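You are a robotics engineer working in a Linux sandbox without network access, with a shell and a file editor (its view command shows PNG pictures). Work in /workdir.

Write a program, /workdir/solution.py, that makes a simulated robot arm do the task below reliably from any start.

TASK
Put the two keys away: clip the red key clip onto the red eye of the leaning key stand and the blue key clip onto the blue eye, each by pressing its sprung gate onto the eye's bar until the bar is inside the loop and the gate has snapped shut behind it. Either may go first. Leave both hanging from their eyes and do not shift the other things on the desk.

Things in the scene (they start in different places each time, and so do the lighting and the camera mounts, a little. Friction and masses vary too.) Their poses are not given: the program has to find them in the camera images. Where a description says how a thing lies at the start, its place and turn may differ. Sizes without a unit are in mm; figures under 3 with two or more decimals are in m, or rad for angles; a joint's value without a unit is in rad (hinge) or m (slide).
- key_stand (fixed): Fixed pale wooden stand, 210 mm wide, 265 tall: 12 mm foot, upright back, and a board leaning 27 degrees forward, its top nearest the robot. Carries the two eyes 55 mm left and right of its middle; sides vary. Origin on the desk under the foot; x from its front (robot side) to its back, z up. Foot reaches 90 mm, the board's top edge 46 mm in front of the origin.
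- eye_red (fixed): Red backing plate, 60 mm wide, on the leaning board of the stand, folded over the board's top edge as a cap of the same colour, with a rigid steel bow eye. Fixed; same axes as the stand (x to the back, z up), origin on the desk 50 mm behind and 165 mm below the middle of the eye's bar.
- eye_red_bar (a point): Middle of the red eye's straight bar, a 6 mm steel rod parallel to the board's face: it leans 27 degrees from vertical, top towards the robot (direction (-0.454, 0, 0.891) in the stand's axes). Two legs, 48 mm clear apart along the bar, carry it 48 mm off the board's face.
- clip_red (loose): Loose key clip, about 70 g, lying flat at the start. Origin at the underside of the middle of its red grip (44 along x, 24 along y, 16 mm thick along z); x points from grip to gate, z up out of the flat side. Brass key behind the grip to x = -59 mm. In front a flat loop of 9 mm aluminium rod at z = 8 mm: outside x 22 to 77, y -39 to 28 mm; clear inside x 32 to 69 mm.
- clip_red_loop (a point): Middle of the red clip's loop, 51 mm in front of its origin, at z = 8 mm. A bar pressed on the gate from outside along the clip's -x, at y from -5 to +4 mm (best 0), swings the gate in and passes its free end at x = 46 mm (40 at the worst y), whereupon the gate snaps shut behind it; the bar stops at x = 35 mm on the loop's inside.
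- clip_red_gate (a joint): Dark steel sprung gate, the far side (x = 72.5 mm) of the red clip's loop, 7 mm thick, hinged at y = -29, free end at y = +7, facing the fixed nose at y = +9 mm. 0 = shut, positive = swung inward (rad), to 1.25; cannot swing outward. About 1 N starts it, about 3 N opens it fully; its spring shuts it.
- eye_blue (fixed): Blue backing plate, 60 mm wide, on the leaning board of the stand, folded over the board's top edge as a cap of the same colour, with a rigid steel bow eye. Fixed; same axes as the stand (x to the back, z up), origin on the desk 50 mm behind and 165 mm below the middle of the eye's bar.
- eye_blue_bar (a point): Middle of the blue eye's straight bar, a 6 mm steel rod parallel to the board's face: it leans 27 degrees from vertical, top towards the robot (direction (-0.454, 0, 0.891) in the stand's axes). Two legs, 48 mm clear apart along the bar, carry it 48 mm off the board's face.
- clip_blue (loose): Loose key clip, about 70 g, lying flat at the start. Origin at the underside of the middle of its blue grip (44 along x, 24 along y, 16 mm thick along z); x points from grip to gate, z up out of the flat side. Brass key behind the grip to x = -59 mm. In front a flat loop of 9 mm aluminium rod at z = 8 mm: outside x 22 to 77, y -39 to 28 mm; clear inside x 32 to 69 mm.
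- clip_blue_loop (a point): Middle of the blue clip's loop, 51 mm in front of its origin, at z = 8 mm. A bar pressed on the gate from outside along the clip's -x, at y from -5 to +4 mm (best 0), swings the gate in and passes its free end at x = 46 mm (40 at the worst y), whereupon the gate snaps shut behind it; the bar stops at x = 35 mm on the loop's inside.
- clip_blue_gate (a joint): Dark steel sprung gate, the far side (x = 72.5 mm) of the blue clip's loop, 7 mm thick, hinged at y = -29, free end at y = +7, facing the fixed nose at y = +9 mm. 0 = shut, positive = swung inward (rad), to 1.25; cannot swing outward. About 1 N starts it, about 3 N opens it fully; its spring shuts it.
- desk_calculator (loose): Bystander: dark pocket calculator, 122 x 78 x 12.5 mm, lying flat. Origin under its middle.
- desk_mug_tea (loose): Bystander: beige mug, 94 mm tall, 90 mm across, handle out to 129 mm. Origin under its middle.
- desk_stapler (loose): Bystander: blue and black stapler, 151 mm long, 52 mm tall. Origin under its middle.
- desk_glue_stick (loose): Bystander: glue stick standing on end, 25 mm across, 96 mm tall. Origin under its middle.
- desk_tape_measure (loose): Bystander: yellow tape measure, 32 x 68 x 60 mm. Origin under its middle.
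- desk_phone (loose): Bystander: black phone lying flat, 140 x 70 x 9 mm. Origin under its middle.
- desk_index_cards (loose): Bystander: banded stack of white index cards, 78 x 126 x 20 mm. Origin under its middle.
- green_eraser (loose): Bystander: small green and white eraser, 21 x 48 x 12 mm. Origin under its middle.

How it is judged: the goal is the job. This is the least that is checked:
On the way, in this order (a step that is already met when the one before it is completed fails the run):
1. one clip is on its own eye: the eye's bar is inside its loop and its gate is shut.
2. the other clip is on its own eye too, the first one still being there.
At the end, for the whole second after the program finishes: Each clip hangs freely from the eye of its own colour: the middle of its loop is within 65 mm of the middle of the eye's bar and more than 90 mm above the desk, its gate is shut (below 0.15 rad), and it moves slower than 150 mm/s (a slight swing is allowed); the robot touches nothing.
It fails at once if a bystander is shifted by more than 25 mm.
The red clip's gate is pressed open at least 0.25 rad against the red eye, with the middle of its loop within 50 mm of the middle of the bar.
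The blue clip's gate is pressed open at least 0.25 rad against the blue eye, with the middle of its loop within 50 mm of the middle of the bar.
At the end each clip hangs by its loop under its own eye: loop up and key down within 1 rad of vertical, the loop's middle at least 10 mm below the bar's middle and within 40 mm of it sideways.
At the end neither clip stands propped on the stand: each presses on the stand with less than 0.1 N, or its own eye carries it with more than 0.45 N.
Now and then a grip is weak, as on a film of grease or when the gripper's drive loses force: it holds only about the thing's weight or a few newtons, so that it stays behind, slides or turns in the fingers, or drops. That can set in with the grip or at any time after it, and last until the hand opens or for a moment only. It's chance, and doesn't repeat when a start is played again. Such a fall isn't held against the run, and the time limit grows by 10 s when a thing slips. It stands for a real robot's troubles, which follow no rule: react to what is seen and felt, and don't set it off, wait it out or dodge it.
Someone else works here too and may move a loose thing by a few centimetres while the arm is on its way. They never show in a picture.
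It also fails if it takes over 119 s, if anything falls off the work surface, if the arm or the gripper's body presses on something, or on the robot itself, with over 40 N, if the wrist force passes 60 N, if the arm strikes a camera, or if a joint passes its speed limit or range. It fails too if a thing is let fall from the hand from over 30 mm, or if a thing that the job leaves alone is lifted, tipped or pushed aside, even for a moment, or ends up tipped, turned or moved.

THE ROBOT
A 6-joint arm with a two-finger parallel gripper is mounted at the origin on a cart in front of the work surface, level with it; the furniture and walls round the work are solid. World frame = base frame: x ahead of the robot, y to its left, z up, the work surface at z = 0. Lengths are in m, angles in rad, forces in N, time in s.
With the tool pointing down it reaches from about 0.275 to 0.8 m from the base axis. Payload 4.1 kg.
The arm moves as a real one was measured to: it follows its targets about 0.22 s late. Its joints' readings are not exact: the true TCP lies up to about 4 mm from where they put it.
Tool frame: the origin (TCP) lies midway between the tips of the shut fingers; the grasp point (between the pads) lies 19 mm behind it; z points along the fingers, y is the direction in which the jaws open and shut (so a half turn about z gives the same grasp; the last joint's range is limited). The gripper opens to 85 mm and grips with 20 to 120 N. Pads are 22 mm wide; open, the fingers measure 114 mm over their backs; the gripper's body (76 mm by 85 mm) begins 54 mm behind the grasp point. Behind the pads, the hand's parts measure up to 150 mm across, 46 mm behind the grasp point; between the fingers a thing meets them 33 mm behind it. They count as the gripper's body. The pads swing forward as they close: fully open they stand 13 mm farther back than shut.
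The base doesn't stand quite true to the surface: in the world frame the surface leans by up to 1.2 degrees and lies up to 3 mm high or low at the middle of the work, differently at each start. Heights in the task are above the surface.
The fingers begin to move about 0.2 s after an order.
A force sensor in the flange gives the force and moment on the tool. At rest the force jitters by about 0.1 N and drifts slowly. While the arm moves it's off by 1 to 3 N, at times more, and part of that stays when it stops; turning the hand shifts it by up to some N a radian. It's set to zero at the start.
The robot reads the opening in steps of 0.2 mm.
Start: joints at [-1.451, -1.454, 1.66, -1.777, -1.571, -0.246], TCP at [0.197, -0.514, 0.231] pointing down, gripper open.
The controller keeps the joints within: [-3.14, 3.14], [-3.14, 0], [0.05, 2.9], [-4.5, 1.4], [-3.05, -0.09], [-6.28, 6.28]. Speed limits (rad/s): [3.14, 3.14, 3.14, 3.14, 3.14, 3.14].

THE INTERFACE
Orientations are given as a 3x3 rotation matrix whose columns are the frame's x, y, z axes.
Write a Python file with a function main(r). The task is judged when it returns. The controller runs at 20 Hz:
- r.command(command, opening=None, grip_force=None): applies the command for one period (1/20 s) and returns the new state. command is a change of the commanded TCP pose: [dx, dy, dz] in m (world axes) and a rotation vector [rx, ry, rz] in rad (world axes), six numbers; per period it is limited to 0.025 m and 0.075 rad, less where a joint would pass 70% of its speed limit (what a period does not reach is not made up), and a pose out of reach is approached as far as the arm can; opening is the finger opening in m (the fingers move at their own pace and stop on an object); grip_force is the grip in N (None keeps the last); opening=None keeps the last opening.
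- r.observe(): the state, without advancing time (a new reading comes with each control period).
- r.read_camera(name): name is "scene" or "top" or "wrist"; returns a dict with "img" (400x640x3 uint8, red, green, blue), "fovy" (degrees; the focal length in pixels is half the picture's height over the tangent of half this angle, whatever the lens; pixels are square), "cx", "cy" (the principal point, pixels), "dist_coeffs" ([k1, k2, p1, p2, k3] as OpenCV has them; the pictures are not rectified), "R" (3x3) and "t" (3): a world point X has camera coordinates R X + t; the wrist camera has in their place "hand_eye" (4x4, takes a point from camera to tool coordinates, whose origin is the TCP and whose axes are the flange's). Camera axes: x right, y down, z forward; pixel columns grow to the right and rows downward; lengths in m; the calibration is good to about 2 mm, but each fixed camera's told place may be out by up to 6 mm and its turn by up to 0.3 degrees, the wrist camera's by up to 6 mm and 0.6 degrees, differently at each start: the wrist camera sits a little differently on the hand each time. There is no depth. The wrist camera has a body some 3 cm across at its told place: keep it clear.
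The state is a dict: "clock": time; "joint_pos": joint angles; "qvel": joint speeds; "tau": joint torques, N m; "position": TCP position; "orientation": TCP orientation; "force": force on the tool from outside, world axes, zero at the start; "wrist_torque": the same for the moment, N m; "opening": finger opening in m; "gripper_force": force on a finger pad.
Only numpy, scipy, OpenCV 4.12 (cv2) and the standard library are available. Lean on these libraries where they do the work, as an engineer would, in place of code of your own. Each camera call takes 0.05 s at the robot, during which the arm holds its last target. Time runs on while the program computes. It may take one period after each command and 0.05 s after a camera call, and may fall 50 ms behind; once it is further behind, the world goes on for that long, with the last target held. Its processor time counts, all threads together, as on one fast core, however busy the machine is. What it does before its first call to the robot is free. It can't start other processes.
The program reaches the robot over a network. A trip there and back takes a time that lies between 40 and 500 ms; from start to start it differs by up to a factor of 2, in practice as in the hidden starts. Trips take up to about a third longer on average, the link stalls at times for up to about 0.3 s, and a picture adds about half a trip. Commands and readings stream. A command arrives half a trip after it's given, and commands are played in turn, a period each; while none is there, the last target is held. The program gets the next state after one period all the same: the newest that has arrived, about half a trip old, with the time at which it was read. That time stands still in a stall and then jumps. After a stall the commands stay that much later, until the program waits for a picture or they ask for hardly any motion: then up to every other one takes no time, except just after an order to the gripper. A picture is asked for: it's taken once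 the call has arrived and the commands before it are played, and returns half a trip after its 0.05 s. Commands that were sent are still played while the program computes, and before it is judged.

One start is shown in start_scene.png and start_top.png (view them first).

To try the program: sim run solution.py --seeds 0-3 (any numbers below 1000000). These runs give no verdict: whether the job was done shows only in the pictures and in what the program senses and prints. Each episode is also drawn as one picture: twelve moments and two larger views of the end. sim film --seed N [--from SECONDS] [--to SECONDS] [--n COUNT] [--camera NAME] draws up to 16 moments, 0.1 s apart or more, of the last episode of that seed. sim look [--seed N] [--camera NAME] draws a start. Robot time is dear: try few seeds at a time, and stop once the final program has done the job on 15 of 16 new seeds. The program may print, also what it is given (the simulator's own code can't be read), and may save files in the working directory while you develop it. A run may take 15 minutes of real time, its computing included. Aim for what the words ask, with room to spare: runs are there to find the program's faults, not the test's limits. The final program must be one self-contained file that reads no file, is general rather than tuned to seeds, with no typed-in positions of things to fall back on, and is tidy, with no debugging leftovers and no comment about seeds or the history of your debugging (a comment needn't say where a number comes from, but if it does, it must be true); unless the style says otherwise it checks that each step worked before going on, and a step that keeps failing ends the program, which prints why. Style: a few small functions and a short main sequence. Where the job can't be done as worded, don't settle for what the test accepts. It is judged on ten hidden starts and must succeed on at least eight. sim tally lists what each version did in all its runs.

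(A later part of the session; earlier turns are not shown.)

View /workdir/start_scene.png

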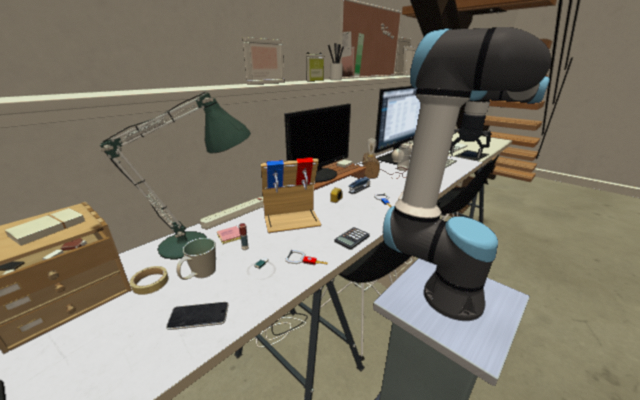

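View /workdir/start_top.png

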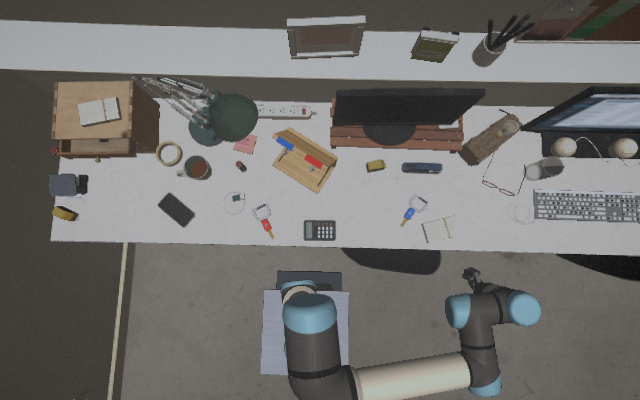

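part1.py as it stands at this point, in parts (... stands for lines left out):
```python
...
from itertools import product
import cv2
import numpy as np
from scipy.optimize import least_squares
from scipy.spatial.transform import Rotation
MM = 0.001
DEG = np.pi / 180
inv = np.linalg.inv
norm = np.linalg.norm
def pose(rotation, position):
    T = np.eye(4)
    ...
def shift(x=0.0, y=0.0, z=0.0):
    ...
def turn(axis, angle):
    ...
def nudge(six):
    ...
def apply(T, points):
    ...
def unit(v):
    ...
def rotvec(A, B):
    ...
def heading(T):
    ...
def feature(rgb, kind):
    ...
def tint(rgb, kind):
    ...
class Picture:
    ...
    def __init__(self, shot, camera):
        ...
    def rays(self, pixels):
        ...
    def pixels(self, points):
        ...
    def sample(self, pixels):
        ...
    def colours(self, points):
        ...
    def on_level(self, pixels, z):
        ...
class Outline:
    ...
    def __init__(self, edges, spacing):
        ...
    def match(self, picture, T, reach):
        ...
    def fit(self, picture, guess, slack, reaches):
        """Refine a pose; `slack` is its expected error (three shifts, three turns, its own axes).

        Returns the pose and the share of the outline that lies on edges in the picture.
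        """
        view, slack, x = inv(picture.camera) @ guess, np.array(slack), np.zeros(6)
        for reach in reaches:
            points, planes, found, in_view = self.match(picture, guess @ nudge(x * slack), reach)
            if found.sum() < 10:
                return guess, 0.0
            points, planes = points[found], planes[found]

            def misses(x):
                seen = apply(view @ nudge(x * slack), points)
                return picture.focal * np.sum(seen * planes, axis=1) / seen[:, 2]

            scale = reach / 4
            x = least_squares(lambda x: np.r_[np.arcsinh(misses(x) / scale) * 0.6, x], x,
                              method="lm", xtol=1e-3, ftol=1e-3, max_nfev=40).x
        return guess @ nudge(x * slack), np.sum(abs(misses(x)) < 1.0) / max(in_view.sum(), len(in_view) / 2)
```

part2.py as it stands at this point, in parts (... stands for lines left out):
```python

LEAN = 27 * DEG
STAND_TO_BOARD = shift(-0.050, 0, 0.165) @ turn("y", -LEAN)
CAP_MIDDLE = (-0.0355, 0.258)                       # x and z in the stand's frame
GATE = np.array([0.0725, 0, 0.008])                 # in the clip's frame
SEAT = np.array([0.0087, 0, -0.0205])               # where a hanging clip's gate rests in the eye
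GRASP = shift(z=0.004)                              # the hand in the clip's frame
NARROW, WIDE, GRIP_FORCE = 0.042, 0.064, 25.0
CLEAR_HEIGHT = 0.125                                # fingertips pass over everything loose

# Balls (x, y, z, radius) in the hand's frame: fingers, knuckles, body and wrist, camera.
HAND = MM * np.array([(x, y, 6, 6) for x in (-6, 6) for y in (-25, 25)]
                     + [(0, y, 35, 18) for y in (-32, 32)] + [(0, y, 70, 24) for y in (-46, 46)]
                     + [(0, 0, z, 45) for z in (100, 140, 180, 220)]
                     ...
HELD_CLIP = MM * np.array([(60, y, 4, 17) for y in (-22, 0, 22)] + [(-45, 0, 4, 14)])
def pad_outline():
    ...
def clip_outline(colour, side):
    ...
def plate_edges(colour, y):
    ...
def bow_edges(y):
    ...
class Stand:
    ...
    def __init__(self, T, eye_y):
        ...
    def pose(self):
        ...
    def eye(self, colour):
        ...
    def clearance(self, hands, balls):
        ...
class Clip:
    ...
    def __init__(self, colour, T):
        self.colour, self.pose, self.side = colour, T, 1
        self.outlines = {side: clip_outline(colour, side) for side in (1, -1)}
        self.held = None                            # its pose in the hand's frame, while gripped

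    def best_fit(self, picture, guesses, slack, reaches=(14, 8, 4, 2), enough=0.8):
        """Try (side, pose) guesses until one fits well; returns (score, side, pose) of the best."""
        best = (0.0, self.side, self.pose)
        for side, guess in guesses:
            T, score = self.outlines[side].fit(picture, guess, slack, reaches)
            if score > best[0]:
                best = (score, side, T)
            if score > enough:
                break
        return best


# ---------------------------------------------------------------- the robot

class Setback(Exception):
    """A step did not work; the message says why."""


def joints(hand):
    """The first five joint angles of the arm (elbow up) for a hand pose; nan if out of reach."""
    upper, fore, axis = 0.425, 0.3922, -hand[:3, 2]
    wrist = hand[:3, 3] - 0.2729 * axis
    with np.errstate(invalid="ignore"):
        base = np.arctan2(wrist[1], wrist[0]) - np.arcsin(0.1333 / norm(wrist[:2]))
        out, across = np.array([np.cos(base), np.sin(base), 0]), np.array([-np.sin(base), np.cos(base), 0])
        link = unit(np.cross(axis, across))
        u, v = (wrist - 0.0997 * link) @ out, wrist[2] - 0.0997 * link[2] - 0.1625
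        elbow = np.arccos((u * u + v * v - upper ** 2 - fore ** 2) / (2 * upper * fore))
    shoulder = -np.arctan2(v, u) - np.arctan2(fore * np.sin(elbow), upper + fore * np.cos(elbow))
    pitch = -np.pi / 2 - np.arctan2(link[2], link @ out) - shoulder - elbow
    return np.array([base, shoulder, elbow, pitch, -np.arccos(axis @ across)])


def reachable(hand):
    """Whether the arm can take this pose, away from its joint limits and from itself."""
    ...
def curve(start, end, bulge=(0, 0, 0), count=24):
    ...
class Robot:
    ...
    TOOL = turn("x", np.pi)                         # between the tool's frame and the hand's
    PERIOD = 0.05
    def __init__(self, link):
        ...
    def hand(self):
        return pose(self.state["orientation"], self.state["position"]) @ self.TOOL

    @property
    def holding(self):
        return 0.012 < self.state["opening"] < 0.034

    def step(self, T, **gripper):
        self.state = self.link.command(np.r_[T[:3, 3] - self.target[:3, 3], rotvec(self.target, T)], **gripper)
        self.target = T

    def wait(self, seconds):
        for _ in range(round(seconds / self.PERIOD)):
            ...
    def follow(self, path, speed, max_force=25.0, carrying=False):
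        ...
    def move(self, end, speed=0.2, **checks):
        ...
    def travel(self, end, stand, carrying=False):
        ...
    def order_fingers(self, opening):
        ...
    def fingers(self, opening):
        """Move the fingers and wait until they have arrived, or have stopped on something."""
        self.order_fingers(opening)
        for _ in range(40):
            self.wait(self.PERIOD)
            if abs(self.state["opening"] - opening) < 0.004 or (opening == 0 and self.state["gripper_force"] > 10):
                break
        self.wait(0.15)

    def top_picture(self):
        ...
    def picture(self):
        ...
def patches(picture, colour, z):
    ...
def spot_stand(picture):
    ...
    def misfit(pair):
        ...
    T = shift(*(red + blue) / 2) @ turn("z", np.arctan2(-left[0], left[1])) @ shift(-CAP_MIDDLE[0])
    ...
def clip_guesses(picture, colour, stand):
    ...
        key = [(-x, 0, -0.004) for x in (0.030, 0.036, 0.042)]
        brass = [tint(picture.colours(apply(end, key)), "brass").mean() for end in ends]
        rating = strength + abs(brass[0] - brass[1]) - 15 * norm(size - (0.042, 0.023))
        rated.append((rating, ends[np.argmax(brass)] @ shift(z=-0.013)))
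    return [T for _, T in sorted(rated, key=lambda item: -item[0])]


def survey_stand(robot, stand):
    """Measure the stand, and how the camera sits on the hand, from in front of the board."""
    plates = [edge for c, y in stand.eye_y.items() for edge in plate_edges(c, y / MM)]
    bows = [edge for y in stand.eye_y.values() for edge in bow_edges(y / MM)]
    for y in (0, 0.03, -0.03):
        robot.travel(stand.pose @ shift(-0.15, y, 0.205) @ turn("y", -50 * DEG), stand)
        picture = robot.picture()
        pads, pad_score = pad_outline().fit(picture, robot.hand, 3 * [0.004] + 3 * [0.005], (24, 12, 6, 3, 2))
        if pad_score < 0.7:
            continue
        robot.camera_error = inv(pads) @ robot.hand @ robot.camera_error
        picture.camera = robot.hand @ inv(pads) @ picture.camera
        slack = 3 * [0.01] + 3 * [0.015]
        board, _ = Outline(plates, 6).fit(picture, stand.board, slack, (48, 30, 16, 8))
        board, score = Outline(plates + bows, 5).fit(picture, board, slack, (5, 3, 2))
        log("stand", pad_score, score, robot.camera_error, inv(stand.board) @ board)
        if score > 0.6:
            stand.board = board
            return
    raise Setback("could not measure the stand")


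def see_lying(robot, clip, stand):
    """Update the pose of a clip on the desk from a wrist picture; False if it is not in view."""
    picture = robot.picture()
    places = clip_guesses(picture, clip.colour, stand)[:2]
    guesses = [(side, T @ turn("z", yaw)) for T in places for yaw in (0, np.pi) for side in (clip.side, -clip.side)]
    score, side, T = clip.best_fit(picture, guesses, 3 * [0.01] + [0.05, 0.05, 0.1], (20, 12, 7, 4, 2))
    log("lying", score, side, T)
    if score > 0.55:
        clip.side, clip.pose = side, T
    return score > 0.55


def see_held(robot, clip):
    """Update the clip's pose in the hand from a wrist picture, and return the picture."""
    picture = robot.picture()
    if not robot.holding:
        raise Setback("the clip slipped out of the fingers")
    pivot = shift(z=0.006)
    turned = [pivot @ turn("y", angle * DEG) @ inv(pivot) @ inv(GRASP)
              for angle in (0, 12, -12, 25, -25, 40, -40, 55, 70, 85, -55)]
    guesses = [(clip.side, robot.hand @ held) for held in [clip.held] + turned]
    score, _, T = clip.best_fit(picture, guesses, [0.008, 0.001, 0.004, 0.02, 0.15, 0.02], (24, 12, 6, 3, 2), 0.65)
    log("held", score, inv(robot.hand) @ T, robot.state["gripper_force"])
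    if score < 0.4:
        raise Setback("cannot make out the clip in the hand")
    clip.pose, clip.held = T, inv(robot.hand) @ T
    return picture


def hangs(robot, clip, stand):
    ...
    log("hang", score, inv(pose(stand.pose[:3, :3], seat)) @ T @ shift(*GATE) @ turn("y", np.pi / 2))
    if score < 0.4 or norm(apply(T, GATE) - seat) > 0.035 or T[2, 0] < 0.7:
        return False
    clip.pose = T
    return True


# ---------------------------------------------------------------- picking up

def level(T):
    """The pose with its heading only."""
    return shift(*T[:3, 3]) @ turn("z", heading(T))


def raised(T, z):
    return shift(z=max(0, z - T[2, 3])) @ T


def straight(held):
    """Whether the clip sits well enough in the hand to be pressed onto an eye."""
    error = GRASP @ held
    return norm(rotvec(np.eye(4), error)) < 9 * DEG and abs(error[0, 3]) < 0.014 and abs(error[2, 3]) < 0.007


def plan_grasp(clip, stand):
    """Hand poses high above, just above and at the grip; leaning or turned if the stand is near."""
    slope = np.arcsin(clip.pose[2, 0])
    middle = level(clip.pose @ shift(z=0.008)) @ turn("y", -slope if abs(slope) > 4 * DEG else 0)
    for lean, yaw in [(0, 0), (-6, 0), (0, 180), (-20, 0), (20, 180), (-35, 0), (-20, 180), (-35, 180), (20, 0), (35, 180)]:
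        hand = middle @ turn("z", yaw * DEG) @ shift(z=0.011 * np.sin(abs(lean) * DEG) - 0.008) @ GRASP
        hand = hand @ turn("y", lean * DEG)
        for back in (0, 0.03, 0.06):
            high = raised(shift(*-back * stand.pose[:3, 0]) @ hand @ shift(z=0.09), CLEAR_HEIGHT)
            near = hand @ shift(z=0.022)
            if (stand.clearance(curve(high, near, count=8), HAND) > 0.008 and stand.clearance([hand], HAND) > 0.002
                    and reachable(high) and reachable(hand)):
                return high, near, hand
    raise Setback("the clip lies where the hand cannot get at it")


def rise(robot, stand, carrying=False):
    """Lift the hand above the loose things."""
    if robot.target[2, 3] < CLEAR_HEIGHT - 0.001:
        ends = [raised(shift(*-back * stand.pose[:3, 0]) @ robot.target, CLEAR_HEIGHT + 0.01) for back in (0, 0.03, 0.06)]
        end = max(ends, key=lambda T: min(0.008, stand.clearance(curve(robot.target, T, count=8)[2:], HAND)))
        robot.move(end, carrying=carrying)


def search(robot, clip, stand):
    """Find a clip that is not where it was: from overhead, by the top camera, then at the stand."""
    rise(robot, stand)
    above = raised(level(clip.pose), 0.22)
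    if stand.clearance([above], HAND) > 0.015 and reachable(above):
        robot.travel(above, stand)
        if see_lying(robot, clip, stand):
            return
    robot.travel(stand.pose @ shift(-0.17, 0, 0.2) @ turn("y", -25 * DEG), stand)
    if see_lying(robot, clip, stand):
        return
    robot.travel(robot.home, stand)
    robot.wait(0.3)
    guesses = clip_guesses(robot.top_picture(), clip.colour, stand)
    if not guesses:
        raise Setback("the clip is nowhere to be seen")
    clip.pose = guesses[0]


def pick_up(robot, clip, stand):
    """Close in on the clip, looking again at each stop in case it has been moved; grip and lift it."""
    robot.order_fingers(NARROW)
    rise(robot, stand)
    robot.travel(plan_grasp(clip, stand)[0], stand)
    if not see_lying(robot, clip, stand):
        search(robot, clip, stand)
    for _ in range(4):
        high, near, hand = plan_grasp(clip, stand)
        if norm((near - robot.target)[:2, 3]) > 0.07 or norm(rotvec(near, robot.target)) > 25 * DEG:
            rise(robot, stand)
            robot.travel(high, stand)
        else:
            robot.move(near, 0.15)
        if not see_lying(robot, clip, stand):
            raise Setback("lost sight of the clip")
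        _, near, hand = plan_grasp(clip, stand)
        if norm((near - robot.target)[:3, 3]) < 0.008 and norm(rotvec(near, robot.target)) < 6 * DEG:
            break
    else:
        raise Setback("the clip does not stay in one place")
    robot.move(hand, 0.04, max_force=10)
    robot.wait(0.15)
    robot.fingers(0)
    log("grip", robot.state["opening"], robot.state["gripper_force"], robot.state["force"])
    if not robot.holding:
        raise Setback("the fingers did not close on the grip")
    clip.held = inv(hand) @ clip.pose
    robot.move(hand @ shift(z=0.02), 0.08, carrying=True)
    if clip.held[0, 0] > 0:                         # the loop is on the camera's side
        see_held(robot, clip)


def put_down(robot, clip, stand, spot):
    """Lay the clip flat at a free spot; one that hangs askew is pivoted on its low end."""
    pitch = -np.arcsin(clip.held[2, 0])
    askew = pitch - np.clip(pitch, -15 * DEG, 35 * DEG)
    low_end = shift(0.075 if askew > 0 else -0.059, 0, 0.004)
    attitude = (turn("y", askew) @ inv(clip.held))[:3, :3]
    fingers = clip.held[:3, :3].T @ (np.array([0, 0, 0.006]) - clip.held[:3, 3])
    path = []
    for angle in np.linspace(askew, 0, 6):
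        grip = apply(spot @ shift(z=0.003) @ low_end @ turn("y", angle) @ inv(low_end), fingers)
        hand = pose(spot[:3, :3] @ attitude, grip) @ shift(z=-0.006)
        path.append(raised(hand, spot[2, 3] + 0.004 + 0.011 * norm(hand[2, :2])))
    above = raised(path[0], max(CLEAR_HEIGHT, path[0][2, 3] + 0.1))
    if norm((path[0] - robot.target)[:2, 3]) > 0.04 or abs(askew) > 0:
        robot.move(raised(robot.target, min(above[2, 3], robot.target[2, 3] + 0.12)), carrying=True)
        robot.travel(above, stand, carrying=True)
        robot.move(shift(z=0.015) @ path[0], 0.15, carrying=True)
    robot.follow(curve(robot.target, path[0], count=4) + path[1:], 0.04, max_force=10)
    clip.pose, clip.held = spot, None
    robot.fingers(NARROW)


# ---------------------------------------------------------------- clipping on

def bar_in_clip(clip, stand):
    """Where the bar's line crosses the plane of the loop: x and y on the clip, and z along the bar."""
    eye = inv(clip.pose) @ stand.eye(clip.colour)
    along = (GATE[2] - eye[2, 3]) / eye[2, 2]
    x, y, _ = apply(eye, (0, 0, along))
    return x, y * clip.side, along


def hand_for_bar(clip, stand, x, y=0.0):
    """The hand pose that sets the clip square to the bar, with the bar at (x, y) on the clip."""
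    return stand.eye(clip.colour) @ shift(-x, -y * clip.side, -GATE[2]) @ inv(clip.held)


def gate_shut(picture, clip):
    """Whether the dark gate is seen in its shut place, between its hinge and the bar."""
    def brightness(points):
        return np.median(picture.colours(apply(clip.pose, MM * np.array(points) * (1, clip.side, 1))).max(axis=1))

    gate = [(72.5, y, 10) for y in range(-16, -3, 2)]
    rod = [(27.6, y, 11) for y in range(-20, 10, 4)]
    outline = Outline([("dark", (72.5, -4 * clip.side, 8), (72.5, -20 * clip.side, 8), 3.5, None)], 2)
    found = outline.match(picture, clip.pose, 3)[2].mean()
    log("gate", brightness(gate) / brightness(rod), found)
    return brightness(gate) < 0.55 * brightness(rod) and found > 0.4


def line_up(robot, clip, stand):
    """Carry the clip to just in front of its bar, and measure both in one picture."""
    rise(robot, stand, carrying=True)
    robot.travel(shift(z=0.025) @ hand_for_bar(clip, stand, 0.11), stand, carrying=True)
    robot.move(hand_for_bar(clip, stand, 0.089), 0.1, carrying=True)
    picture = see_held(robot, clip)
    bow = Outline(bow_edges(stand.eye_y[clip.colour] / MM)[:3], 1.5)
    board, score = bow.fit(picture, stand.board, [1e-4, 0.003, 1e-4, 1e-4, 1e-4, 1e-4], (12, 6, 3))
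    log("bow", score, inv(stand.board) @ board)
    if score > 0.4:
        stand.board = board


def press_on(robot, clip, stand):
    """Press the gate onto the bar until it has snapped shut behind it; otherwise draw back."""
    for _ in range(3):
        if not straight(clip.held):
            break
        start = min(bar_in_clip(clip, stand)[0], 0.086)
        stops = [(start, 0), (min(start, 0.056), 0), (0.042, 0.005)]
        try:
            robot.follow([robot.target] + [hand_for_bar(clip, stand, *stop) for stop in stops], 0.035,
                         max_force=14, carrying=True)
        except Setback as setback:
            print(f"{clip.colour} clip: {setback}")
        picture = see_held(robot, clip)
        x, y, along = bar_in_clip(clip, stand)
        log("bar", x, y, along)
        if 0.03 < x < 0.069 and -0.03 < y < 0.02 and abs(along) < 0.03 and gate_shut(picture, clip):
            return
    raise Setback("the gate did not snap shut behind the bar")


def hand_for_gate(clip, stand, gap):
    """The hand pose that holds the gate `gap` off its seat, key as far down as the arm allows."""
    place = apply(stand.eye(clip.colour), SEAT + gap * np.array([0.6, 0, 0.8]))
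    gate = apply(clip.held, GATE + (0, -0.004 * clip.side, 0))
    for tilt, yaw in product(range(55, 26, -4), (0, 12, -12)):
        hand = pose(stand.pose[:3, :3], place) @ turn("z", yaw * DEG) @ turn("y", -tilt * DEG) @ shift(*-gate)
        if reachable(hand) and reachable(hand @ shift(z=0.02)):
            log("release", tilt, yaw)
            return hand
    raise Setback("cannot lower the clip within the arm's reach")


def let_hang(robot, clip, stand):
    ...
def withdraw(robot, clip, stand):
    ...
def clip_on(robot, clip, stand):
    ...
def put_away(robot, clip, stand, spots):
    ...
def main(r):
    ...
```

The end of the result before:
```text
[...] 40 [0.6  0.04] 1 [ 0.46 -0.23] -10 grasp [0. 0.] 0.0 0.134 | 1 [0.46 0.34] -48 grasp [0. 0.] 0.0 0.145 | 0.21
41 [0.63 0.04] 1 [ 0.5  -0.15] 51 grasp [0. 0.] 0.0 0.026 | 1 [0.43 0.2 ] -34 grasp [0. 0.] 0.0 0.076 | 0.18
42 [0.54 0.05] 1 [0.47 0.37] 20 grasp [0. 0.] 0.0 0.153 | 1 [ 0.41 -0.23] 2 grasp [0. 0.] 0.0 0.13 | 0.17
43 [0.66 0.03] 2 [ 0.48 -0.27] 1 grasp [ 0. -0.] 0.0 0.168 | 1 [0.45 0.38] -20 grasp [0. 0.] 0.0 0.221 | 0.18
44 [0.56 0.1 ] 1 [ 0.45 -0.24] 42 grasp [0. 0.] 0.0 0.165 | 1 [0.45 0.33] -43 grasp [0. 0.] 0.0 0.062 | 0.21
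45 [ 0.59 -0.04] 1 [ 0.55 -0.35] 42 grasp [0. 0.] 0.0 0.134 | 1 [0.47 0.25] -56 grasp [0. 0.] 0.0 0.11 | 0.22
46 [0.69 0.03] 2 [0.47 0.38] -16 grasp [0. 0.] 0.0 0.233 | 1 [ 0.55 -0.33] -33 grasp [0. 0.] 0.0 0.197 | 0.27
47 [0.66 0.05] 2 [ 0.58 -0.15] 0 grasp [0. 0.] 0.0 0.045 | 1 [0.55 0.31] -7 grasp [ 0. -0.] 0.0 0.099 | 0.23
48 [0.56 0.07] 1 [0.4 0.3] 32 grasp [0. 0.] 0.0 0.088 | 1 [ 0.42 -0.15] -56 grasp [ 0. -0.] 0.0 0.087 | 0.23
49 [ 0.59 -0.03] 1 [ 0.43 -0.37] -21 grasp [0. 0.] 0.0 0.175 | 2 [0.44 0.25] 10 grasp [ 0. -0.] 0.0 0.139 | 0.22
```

```bash
cd /workdir; time sim run dev.py --seeds 0
```

```text
seed 0: ran (51.21 s, 0.43 s of it while the program computed)
  peaks (forces smoothed over 0.04 s; joint_speed as a share of its limit): {'wrist_N': 4.16, 'joint_speed': 0.44}
  printed:
    3.3 #1 stand 0.9792 0.9398 [4.0, 1.4, -0.4, -0.3, 0.0, -0.3] [-3.9, 0.2, 2.3, 1.0, 0.6, 0.3]
    5.7 #2 lying 0.992 1 [353.4, 348.9, 6.7, 0.9, -1.3, 46.1]
    7.5 #3 lying 1.0 1 [353.7, 348.2, 6.4, 0.7, -0.3, 46.1]
    9.2 #3 grip 0.0232 26.7561 [-9.2255, -8.9938, 3.783]
    10.5 #4 held 1.0 [0.1, 0.2, -4.0, 0.6, -0.3, -0.2] 26.2808
    14.8 #5 held 0.976 [0.0, 0.1, -4.1, 0.2, -0.0, -0.2] 26.287
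    14.8 #5 bow 1.0 [-0.0, -1.0, 0.0, 0.0, -0.0, -0.0]
    17.2 #6 held 0.824 [-0.1, 0.0, -4.4, -0.0, -0.2, -0.1] 26.2934
    17.2 #6 bar 0.0422 0.005 -0.0003
    17.2 #6 gate 0.35350000858306885 0.5
    17.2 #6 release 55 0
    19.1 #7 held 0.88 [0.1, 0.1, -4.0, 0.4, -0.4, -0.1] 26.3114
    19.1 #7 release 55 0
    22.7 #8 hang 0.784 [-2.4, 6.1, 1.1, -3.3, 0.8, -9.1]
    24.9 #9 lying 0.992 1 [537.4, -339.2, -1.3, -0.8, -0.6, -55.3]
    26.8 #10 lying 1.0 1 [537.2, -339.0, -1.7, 0.4, 0.0, -55.2]
    28.6 #10 grip 0.0232 26.6524 [-2.4427, 1.1173, 3.7918]
    29.9 #11 held 0.992 [-0.1, -0.0, -4.2, 0.0, 0.7, -0.0] 26.2005
    34.2 #12 held 0.928 [-0.1, 0.0, -4.2, -0.0, 0.7, -0.1] 26.2024
    34.2 #12 bow 1.0 [0.0, 0.1, 0.0, -0.0, 0.0, -0.0]
    36.6 #13 held 0.584 [-6.0, -1.1, -11.3, -2.0, 13.7, -1.9] 26.2156
    36.6 #13 bar 0.0471 0.0076 -0.0183
    36.6 #13 gate 0.42250001430511475 0.5625
    36.6 #13 release 55 0
    38.6 #14 held 0.88 [-0.2, -0.1, -4.3, -0.7, 0.7, 0.1] 26.2331
    38.6 #14 release 55 0
    42.9 #15 hang 0.68 [-1.4, 6.6, 0.4, -2.7, 5.2, -12.9]
    43.7 #16 hang 0.752 [-0.7, 6.7, 0.8, -5.2, 3.0, -19.0]
    44.6 #17 hang 0.768 [0.0, 6.4, -0.3, -4.7, 1.6, -18.4]
    45.5 #18 hang 0.752 [0.1, 6.3, -0.3, -4.4, 1.0, -18.4]
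    46.4 #19 hang 0.744 [-0.9, 6.7, 0.9, -4.7, 0.8, -18.5]
    47.2 #20 hang 0.728 [0.2, 6.3, -0.5, -4.3, 1.0, -18.2]
    48.0 #21 hang 0.736 [0.0, 6.3, -0.2, -4.4, 1.0, -18.4]
    48.9 #22 hang 0.792 [-0.2, 6.4, 0.1, -4.4, 1.0, -18.4]
    49.8 #23 hang 0.768 [-0.9, 6.6, 0.8, -4.6, 0.8, -18.3]
    Both clips hang from their eyes.
    /workdir/d/run_3202.pkl
seed 0 drawn, picture: /workdir/pics/film_5_0.png
1 run

real	3m54.977s
user	0m0.108s
sys	0m0.029s
```

```bash
cd /workdir; cat > show.py <<'E'
import pickle,sys,cv2,numpy as np
P=pickle.load(open('d/run_%s.pkl'%sys.argv[1],'rb'));I=[cv2.convertScaleAbs(P[int(i)][0]['img'][...,::-1].copy(),alpha=1.4) for i in sys.argv[2:]]
while len(I)%3:I.append(I[0]*0)
cv2.imwrite('m.png',np.vstack([np.hstack(I[i:i+3]) for i in range(0,len(I),3)]))
E
python3 show.py 3202 3 5 6 7 8 13 14 15 23; sim film --seed 0 --from 19.8 --to 22.8 --n 16
```

View /workdir/m.png

View /workdir/pics/film_5_0.png

```text
picture: /workdir/pics/part_0_0.png
```

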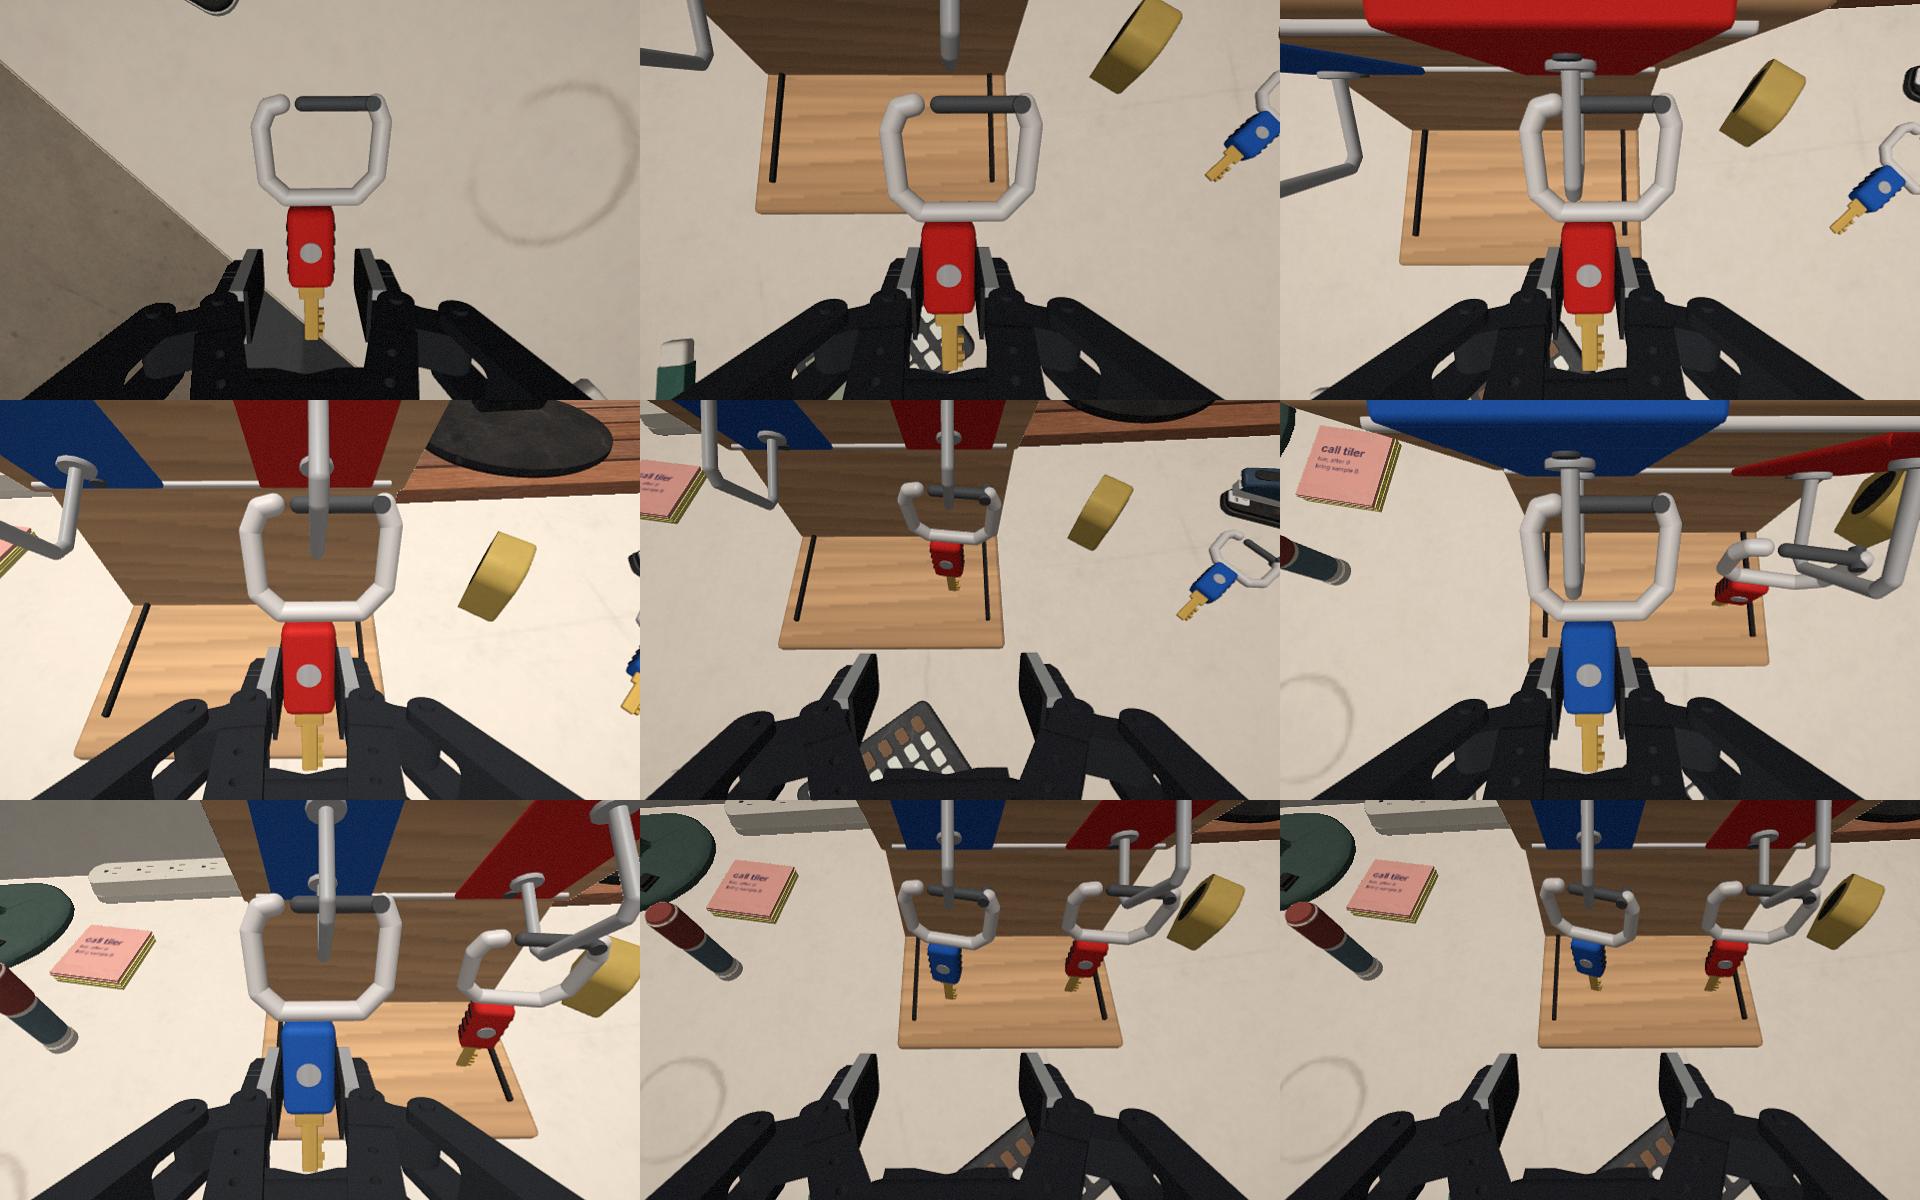

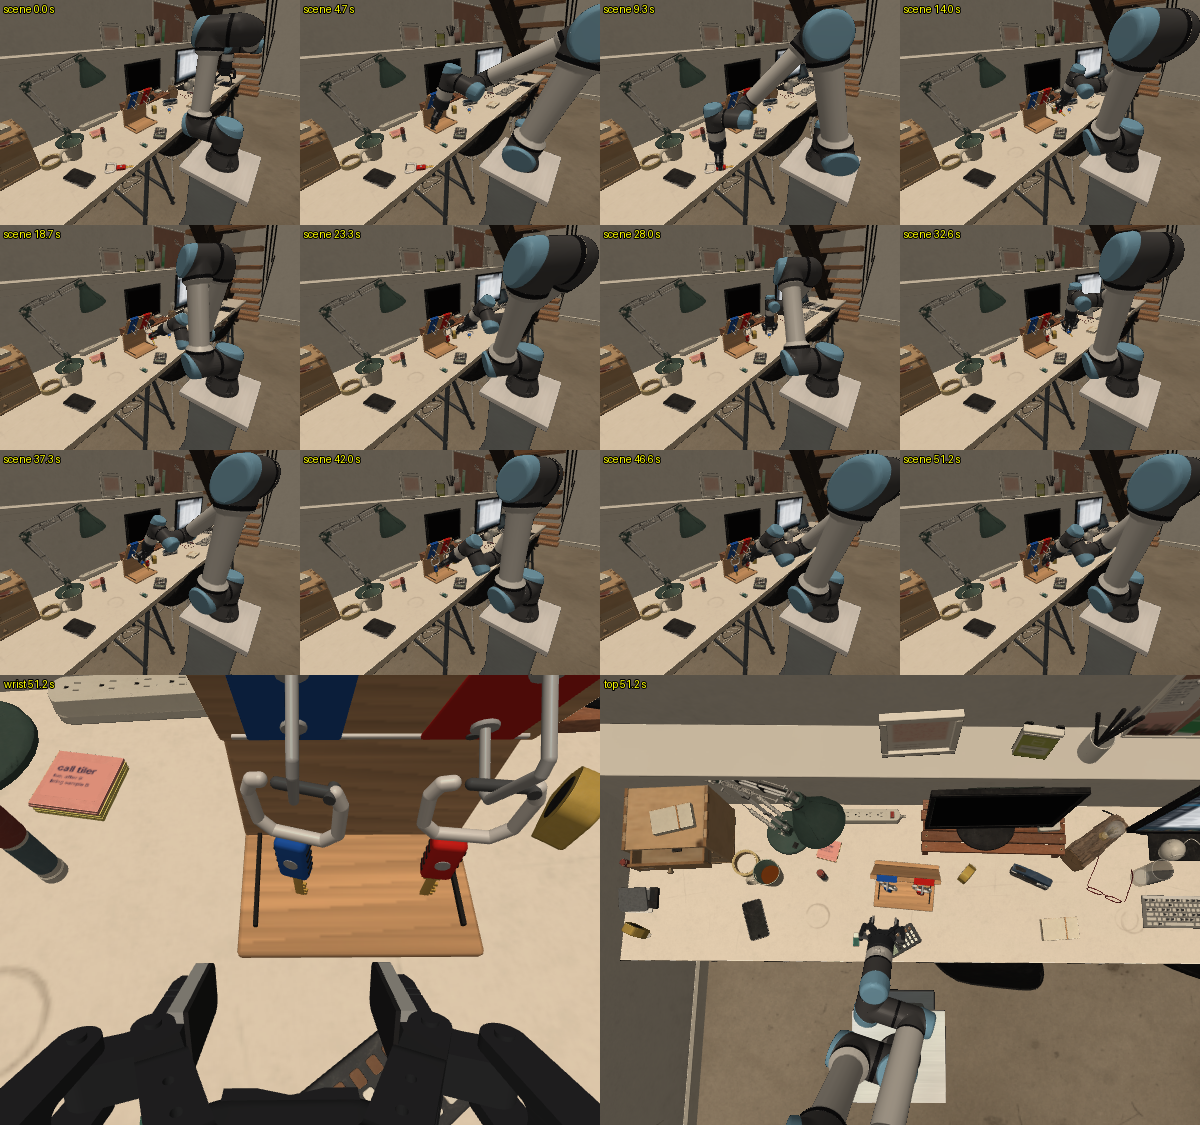

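```bash
cd /workdir; python3 - <<'E'
s=open('part1.py').read()
s=s.replace('''            if found.sum() < 10:''','''            if reach > 6:                           # from afar, only edges of a known kind are told apart
                found &= self.kinds != "any"
            if found.sum() < 10:''')
open('part1.py','w').write(s)
s=open('part2.py').read()
def rep(a,b):
    global s
    assert s.count(a)==1,a
    s=s.replace(a,b)
def cut(a,b,new):
    global s
    i=s.index(a);j=s.index(b,i) if b else len(s)
    s=s[:i]+new+s[j:]
rep("0.042, 0.064, 25.0","0.042, 0.064, 20.0")
rep("NARROW, WIDE","PIVOT = shift(z=0.006)                              # what a held clip turns about, in the hand's frame\nNARROW, WIDE")
cut("        self.held = None                            # its","# ---------------------------------------------------------------- the robot",'''        self.held = None                            # its pose in the hand's frame, while gripped
        self.spot = None                            # the free place where it was first gripped

    @property
    def facing(self):
        """1 if it is held with its loop on the camera's side, else -1."""
        return np.sign(self.held[1, 1])

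    @property
    def droop(self):
        """How far its loop has turned away from the wrist."""
        return np.arctan2(-self.held[2, 0], self.facing * self.held[0, 0])

    @property
    def straight(self):
        """Whether it sits well enough in the hand to be pressed onto an eye."""
        error = GRASP @ self.held
        return norm(rotvec(np.eye(4), error)) < 9 * DEG and abs(error[0, 3]) < 0.014 and abs(error[2, 3]) < 0.007

    def best_fit(self, picture, guesses, slack, enough):
        """Try (side, pose) guesses until one fits well; returns (score, side, pose) of the best."""
        best = (0.0, self.side, self.pose)
        for (side, guess), reaches in product(guesses, [(6, 3, 2), (22, 14, 8, 5, 3, 2)]):
            T, score = self.outlines[side].fit(picture, guess, slack, reaches)
            if score > best[0]:
                best = (score, side, T)
            if score > enough:
                break
        return best


def turned(held, angle):
    """A pose in the hand after turning between the pads."""
    return PIVOT @ turn("y", angle) @ inv(PIVOT) @ held


''')
rep('0.012 < self.state["opening"] < 0.034','0.004 < self.state["opening"] < 0.034')
rep('''(opening == 0 and self.state["gripper_force"] > 10)''','''(opening == 0 and self.firm)''')
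rep('''    def step(self, T''','''    @property
    def firm(self):
        return self.state["gripper_force"] > GRIP_FORCE / 2

    def step(self, T''')
rep("[0.05, 0.05, 0.1], (20, 12, 7, 4, 2))","[0.05, 0.05, 0.1], 0.85)")
cut("    pivot = shift(z=0.006)","# ---------------------------------------------------------------- picking up",'''    slips = [turned(inv(GRASP) @ shift(slide), angle * DEG) for angle, slide in
             [(0, -0.01), (12, 0), (-12, 0), (25, 0), (-25, 0), (40, 0), (-40, 0), (55, 0), (70, 0), (85, 0), (85, 0.03)]]
    guesses = [(clip.side, robot.hand @ held) for held in [clip.held] + slips]
    score, _, T = clip.best_fit(picture, guesses, [0.008, 0.001, 0.004, 0.02, 0.15, 0.02], 0.75)
    log("held", score, inv(robot.hand) @ T, robot.state["gripper_force"])
    if score < 0.45:
        clip.held = slips[-2]                       # the worst case: dangling
        raise Setback("cannot make out the clip in the hand")
    clip.pose, clip.held = T, inv(robot.hand) @ T
    return picture


def see_hanging(picture, clip, stand):
    """Whether the picture shows the clip hanging from its eye; if so, its pose is updated."""
    seat = pose(stand.pose[:3, :3], apply(stand.eye(clip.colour), SEAT))
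    guesses = [(clip.side, seat @ turn("z", twist * DEG) @ turn("y", (swing - 90) * DEG)
                @ shift(*-GATE) @ shift(y=0.006 * clip.side)) for swing in (0, 15, -15) for twist in (0, -18, 18)]
    score, _, T = clip.best_fit(picture, guesses, [0.003, 0.008, 0.008, 0.2, 0.15, 0.15], 0.65)
    log("hang", score, inv(seat) @ T @ shift(*GATE) @ turn("y", np.pi / 2))
    if score < 0.45 or norm(apply(T, GATE) - seat[:3, 3]) > 0.035 or T[2, 0] < 0.7:
        return False
    clip.pose = T
    stand.loaded.add(clip.colour)
    return True


''')
cut("def straight(held)","def plan_grasp","")
rep('''def see_lying(robot, clip, stand):
    """Update the pose of a clip on the desk from a wrist picture; False if it is not in view."""
    picture = robot.picture()
''','''def see_lying(picture, clip, stand):
    """Whether the picture shows the clip lying on the desk; if so, its pose is updated."""
''')
cut("def search(","# ---------------------------------------------------------------- clipping on",'''def search(robot, clip, stand):
    """Find a lost clip: from where the hand is, from higher up, at the stand, by the top camera."""
    clip.held = None
    robot.fingers(NARROW)
    if see_lying(robot.picture(), clip, stand):
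        return
    for view in (raised(level(robot.target), 0.2), stand.pose @ shift(-0.16, 0, 0.18) @ turn("y", -38 * DEG)):
        if stand.clearance([view], HAND) > 0.015 and reachable(view):
            rise(robot, stand)
            robot.travel(view, stand)
            picture = robot.picture()
            if see_lying(picture, clip, stand) or see_hanging(picture, clip, stand):
                return
    robot.travel(robot.home, stand)
    robot.wait(0.3)
    clip.pose = spot_clip(robot.top_picture(), clip.colour, stand)


def close_in(robot, clip, stand):
    """Bring the fingers just above the grip, looking at each stop since the clip may be moved.

    Returns the hand pose for the grasp.
    """
    for _ in range(5):
        high, near, _ = plan_grasp(clip, stand)
        offset = (robot.target - near)[:3, 3]
        if norm(offset[:2]) < 0.015 + 0.6 * offset[2] and norm(rotvec(near, robot.target)) < 25 * DEG:
            robot.move(near, 0.15)
        else:
            rise(robot, stand)
            robot.travel(high, stand)
        if not see_lying(robot.picture(), clip, stand):
            raise Setback("the clip is not where it was")
        _, near, hand = plan_grasp(clip, stand)
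        if norm((robot.target - near)[:3, 3]) < 0.008 and norm(rotvec(near, robot.target)) < 6 * DEG:
            return hand
    raise Setback("the clip does not stay in one place")


def pick_up(robot, clip, stand):
    """Grip the clip, lift it a little and check how it sits in the fingers."""
    robot.order_fingers(NARROW)
    hand = close_in(robot, clip, stand)
    if clip.spot is None:
        clip.spot = level(clip.pose)
    robot.move(hand, 0.04, max_force=10)
    robot.wait(0.15)
    robot.fingers(0)
    log("grip", robot.state["opening"], robot.state["gripper_force"], robot.state["force"])
    if not (robot.holding and robot.firm):
        raise Setback("the fingers have no firm hold of the grip")
    clip.held = inv(hand) @ clip.pose
    robot.move(hand @ shift(z=0.02), 0.08, carrying=True)
    if clip.facing > 0:
        see_held(robot, clip)
    if not clip.straight:
        raise Setback("the clip sits askew in the fingers")


def put_down(robot, clip, stand):
    """Lay the clip flat where it came from; one that dangles is pivoted on its low end."""
    away = unit((clip.spot - stand.pose)[:3, 3] * (1, 1, 0))
    spot = max((shift(*gap * away) @ clip.spot for gap in (0, 0.02, 0.04)),
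               key=lambda T: min(0.012, stand.clearance([T @ GRASP, T @ shift(z=0.1)], HAND)))
    askew = clip.droop - np.clip(clip.droop, *sorted(clip.facing * DEG * np.array([-15, 30])))
    low_end = shift(0.075 if askew > 0 else -0.059, 0, 0.004)
    attitude = (spot @ turn("y", askew) @ inv(clip.held))[:3, :3]
    path = []
    for angle in np.linspace(askew, 0, 6):
        T = spot @ shift(z=0.004) @ low_end @ turn("y", angle) @ inv(low_end) @ inv(clip.held) @ PIVOT
        path.append(raised(pose(attitude, T[:3, 3]) @ inv(PIVOT), spot[2, 3] + 0.005 + 0.011 * norm(attitude[2, :2])))
    if norm((path[0] - robot.target)[:2, 3]) > 0.02 or askew:
        rise(robot, stand, carrying=True)
        robot.travel(raised(path[0], max(CLEAR_HEIGHT, path[0][2, 3] + 0.07)), stand, carrying=True)
        robot.move(shift(z=0.015) @ path[0], 0.15, carrying=True)
    robot.follow(curve(robot.target, path[0], count=4) + path[1:], 0.04, max_force=10)
    robot.wait(0.2)
    clip.pose, clip.held = spot, None
    robot.fingers(NARROW)
    robot.move(robot.target @ shift(z=0.025), 0.1)


''')
rep('''def survey_stand''','''def spot_clip(picture, colour, stand):
    """A lying clip's rough pose, from a top picture."""
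    guesses = [T for T in clip_guesses(picture, colour, stand) if reachable(level(T))]
    if not guesses:
        raise Setback(f"the top camera shows no {colour} clip within reach")
    return guesses[0]


def survey_stand''')
cut("def gate_shut","def line_up",'''def gate_shut(picture, clip):
    """Whether the gate's shut place shows dark steel, rather than the wood or desk behind it."""
    def colour(points):
        return np.median(picture.colours(apply(clip.pose, MM * np.array(points) * (1, clip.side, 1))), axis=0)

    gate = colour([(72.5, y, 9) for y in range(-18, -5, 2)])
    rod = colour([(27.6, y, 10) for y in range(-20, 10, 4)])
    log("gate", gate.max() / rod.max(), tint(gate, "blue") - tint(rod, "blue"))
    return gate.max() < 0.7 * rod.max() and abs(tint(gate, "blue") - tint(rod, "blue")) < 0.15


''')
cut("def press_on",None,'''def threaded(robot, clip, stand):
    """Whether a picture shows the bar inside the loop and the gate shut."""
    picture = see_held(robot, clip)
    x, y, along = bar_in_clip(clip, stand)
    log("bar", x, y, along)
    return 0.03 < x < 0.069 and -0.03 < y < 0.02 and abs(along) < 0.035 and gate_shut(picture, clip)


def press_on(robot, clip, stand):
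    """Press the gate onto the bar, and further if the clip gave way, until it has snapped shut."""
    for _ in range(3):
        start = min(bar_in_clip(clip, stand)[0], 0.086)
        stops = [(start, 0), (min(start, 0.056), 0), (0.042, 0.005)]    # straight in, then off the gate's tip
        robot.follow([robot.target] + [hand_for_bar(clip, stand, *stop) for stop in stops], 0.035,
                     max_force=14, carrying=True)
        if threaded(robot, clip, stand):
            return
        if not clip.straight:
            break
    raise Setback("the gate did not snap shut behind the bar")


def back_off(robot, clip, stand):
    """After a failed press, draw the clip clear of the eye; False if it proves to be on it."""
    if threaded(robot, clip, stand):
        return False
    depth = (inv(stand.board) @ robot.target)[0, 3]
    robot.move(shift(*stand.board[:3, 0] * (-0.1 - depth)) @ robot.target, 0.02, max_force=8, carrying=True)
    return True


def hand_for_gate(clip, stand, gap):
    """The hand pose that holds the gate `gap` off its seat, key as far down as the arm allows.

    A drooping clip is taken as straight: the eye's lower leg will turn it back.
    """
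    place = pose(stand.pose[:3, :3], apply(stand.eye(clip.colour), SEAT + gap * np.array([0.6, 0, 0.8])))
    held = turned(clip.held, -clip.droop) if clip.droop > 5 * DEG else clip.held
    gate = apply(held, GATE + (0, -0.005 * clip.side, 0))
    for tilt, yaw in product(range(55, 26, -4), (0, 12, -12)):
        hand = place @ turn("z", yaw * DEG) @ turn("y", -tilt * DEG) @ shift(*-gate)
        if reachable(hand) and reachable(hand @ shift(z=0.02)):
            log("release", tilt, yaw)
            return hand
    raise Setback("cannot lower the clip within the arm's reach")


def lower(robot, clip, stand):
    """Swing the key down and bring the gate to its seat, so that letting go hardly drops it."""
    robot.move(hand_for_gate(clip, stand, 0.012), 0.07, max_force=14, carrying=True)
    see_held(robot, clip)
    robot.move(hand_for_gate(clip, stand, 0.004), 0.03, max_force=14, carrying=True)
    robot.wait(0.2)


def let_go(robot, clip, stand):
    """Open the hand, draw it back and check that the clip hangs."""
    clip.held = None
    robot.fingers(WIDE)
    clear = robot.target @ shift(z=0.02)
    view = stand.pose @ shift(-0.14, stand.eye_y[clip.colour], 0.15) @ turn("y", -42 * DEG)
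    robot.follow([robot.target] + curve(clear, view, count=8), 0.12)
    if not any(see_hanging(robot.picture(), clip, stand) for _ in range(3)):
        raise Setback("the clip does not hang from its eye")


def succeeds(step, robot, clip, stand):
    """Run a step; if it meets a setback, say so and return False."""
    try:
        step(robot, clip, stand)
    except Setback as setback:
        print(f"{clip.colour} clip, {step.__name__}: {setback}")
        return False
    return True


def clip_on(robot, clip, stand):
    """Take the clip from just above the desk to hanging free on its eye."""
    line_up(robot, clip, stand)
    if not clip.straight:
        raise Setback("the clip has turned in the fingers")
    if not succeeds(press_on, robot, clip, stand) and succeeds(back_off, robot, clip, stand):
        raise Setback("drew back from the eye")
    if robot.holding:
        succeeds(lower, robot, clip, stand)
    let_go(robot, clip, stand)


# ---------------------------------------------------------------- the job

def recover(robot, clip, stand):
    """Get back to an empty hand and a clip whose place is known."""
    if clip.held is not None and robot.holding:
        if clip.facing > 0:
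            succeeds(see_held, robot, clip, stand)
        if succeeds(put_down, robot, clip, stand):
            return
    search(robot, clip, stand)


def put_away(robot, clip, stand):
    """Hang one clip on its eye, starting afresh after a setback."""
    for _ in range(6):
        if not (succeeds(pick_up, robot, clip, stand) and succeeds(clip_on, robot, clip, stand)):
            recover(robot, clip, stand)
        if clip.colour in stand.loaded:
            return
    raise Setback(f"the {clip.colour} clip could not be hung in six tries")


def watch_settle(robot, clips, stand):
    """Watch until both clips are seen hanging, and hardly move from one picture to the next."""
    robot.travel(stand.pose @ shift(-0.14, 0, 0.15) @ turn("y", -42 * DEG), stand)
    for _ in range(8):
        before, picture = [clip.pose for clip in clips], robot.picture()
        if all(see_hanging(picture, clip, stand) and norm((clip.pose - T)[:3, 3]) < 0.003
               for clip, T in zip(clips, before)):
            return
    raise Setback("the clips are not both seen hanging still")


def main(r):
    robot = Robot(r)
    try:
        overview = robot.top_picture()
        stand = spot_stand(overview)
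        clips = [Clip(colour, spot_clip(overview, colour, stand)) for colour in ("red", "blue")]
        survey_stand(robot, stand)
        for clip in clips:
            put_away(robot, clip, stand)
        watch_settle(robot, clips, stand)
        print("Both clips hang from their eyes.")
    except Setback as setback:
        print("Gave up:", setback)
''')
# back_off: raises if the clip is on the eye
cut("def back_off","def hand_for_gate",'''def back_off(robot, clip, stand):
    """Draw the clip gently clear of the eye; this meets a setback if it is on the eye after all."""
    if succeeds(see_held, robot, clip, stand) and threaded(robot, clip, stand):
        raise Setback("the clip is on the eye after all")
    depth = (inv(stand.board) @ robot.target)[0, 3]
    robot.move(shift(*stand.board[:3, 0] * (-0.1 - depth)) @ robot.target, 0.02, max_force=8, carrying=True)


''')
open('part2.py','w').write(s)
E
grep -n "see_held\|threaded" part2.py
```

```text
365:def see_held(robot, clip):
485:        see_held(robot, clip)
544:    picture = see_held(robot, clip)
552:def threaded(robot, clip, stand):
554:    picture = see_held(robot, clip)
567:        if threaded(robot, clip, stand):
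576:    if succeeds(see_held, robot, clip, stand) and threaded(robot, clip, stand):
601:    see_held(robot, clip)
645:            succeeds(see_held, robot, clip, stand)
```

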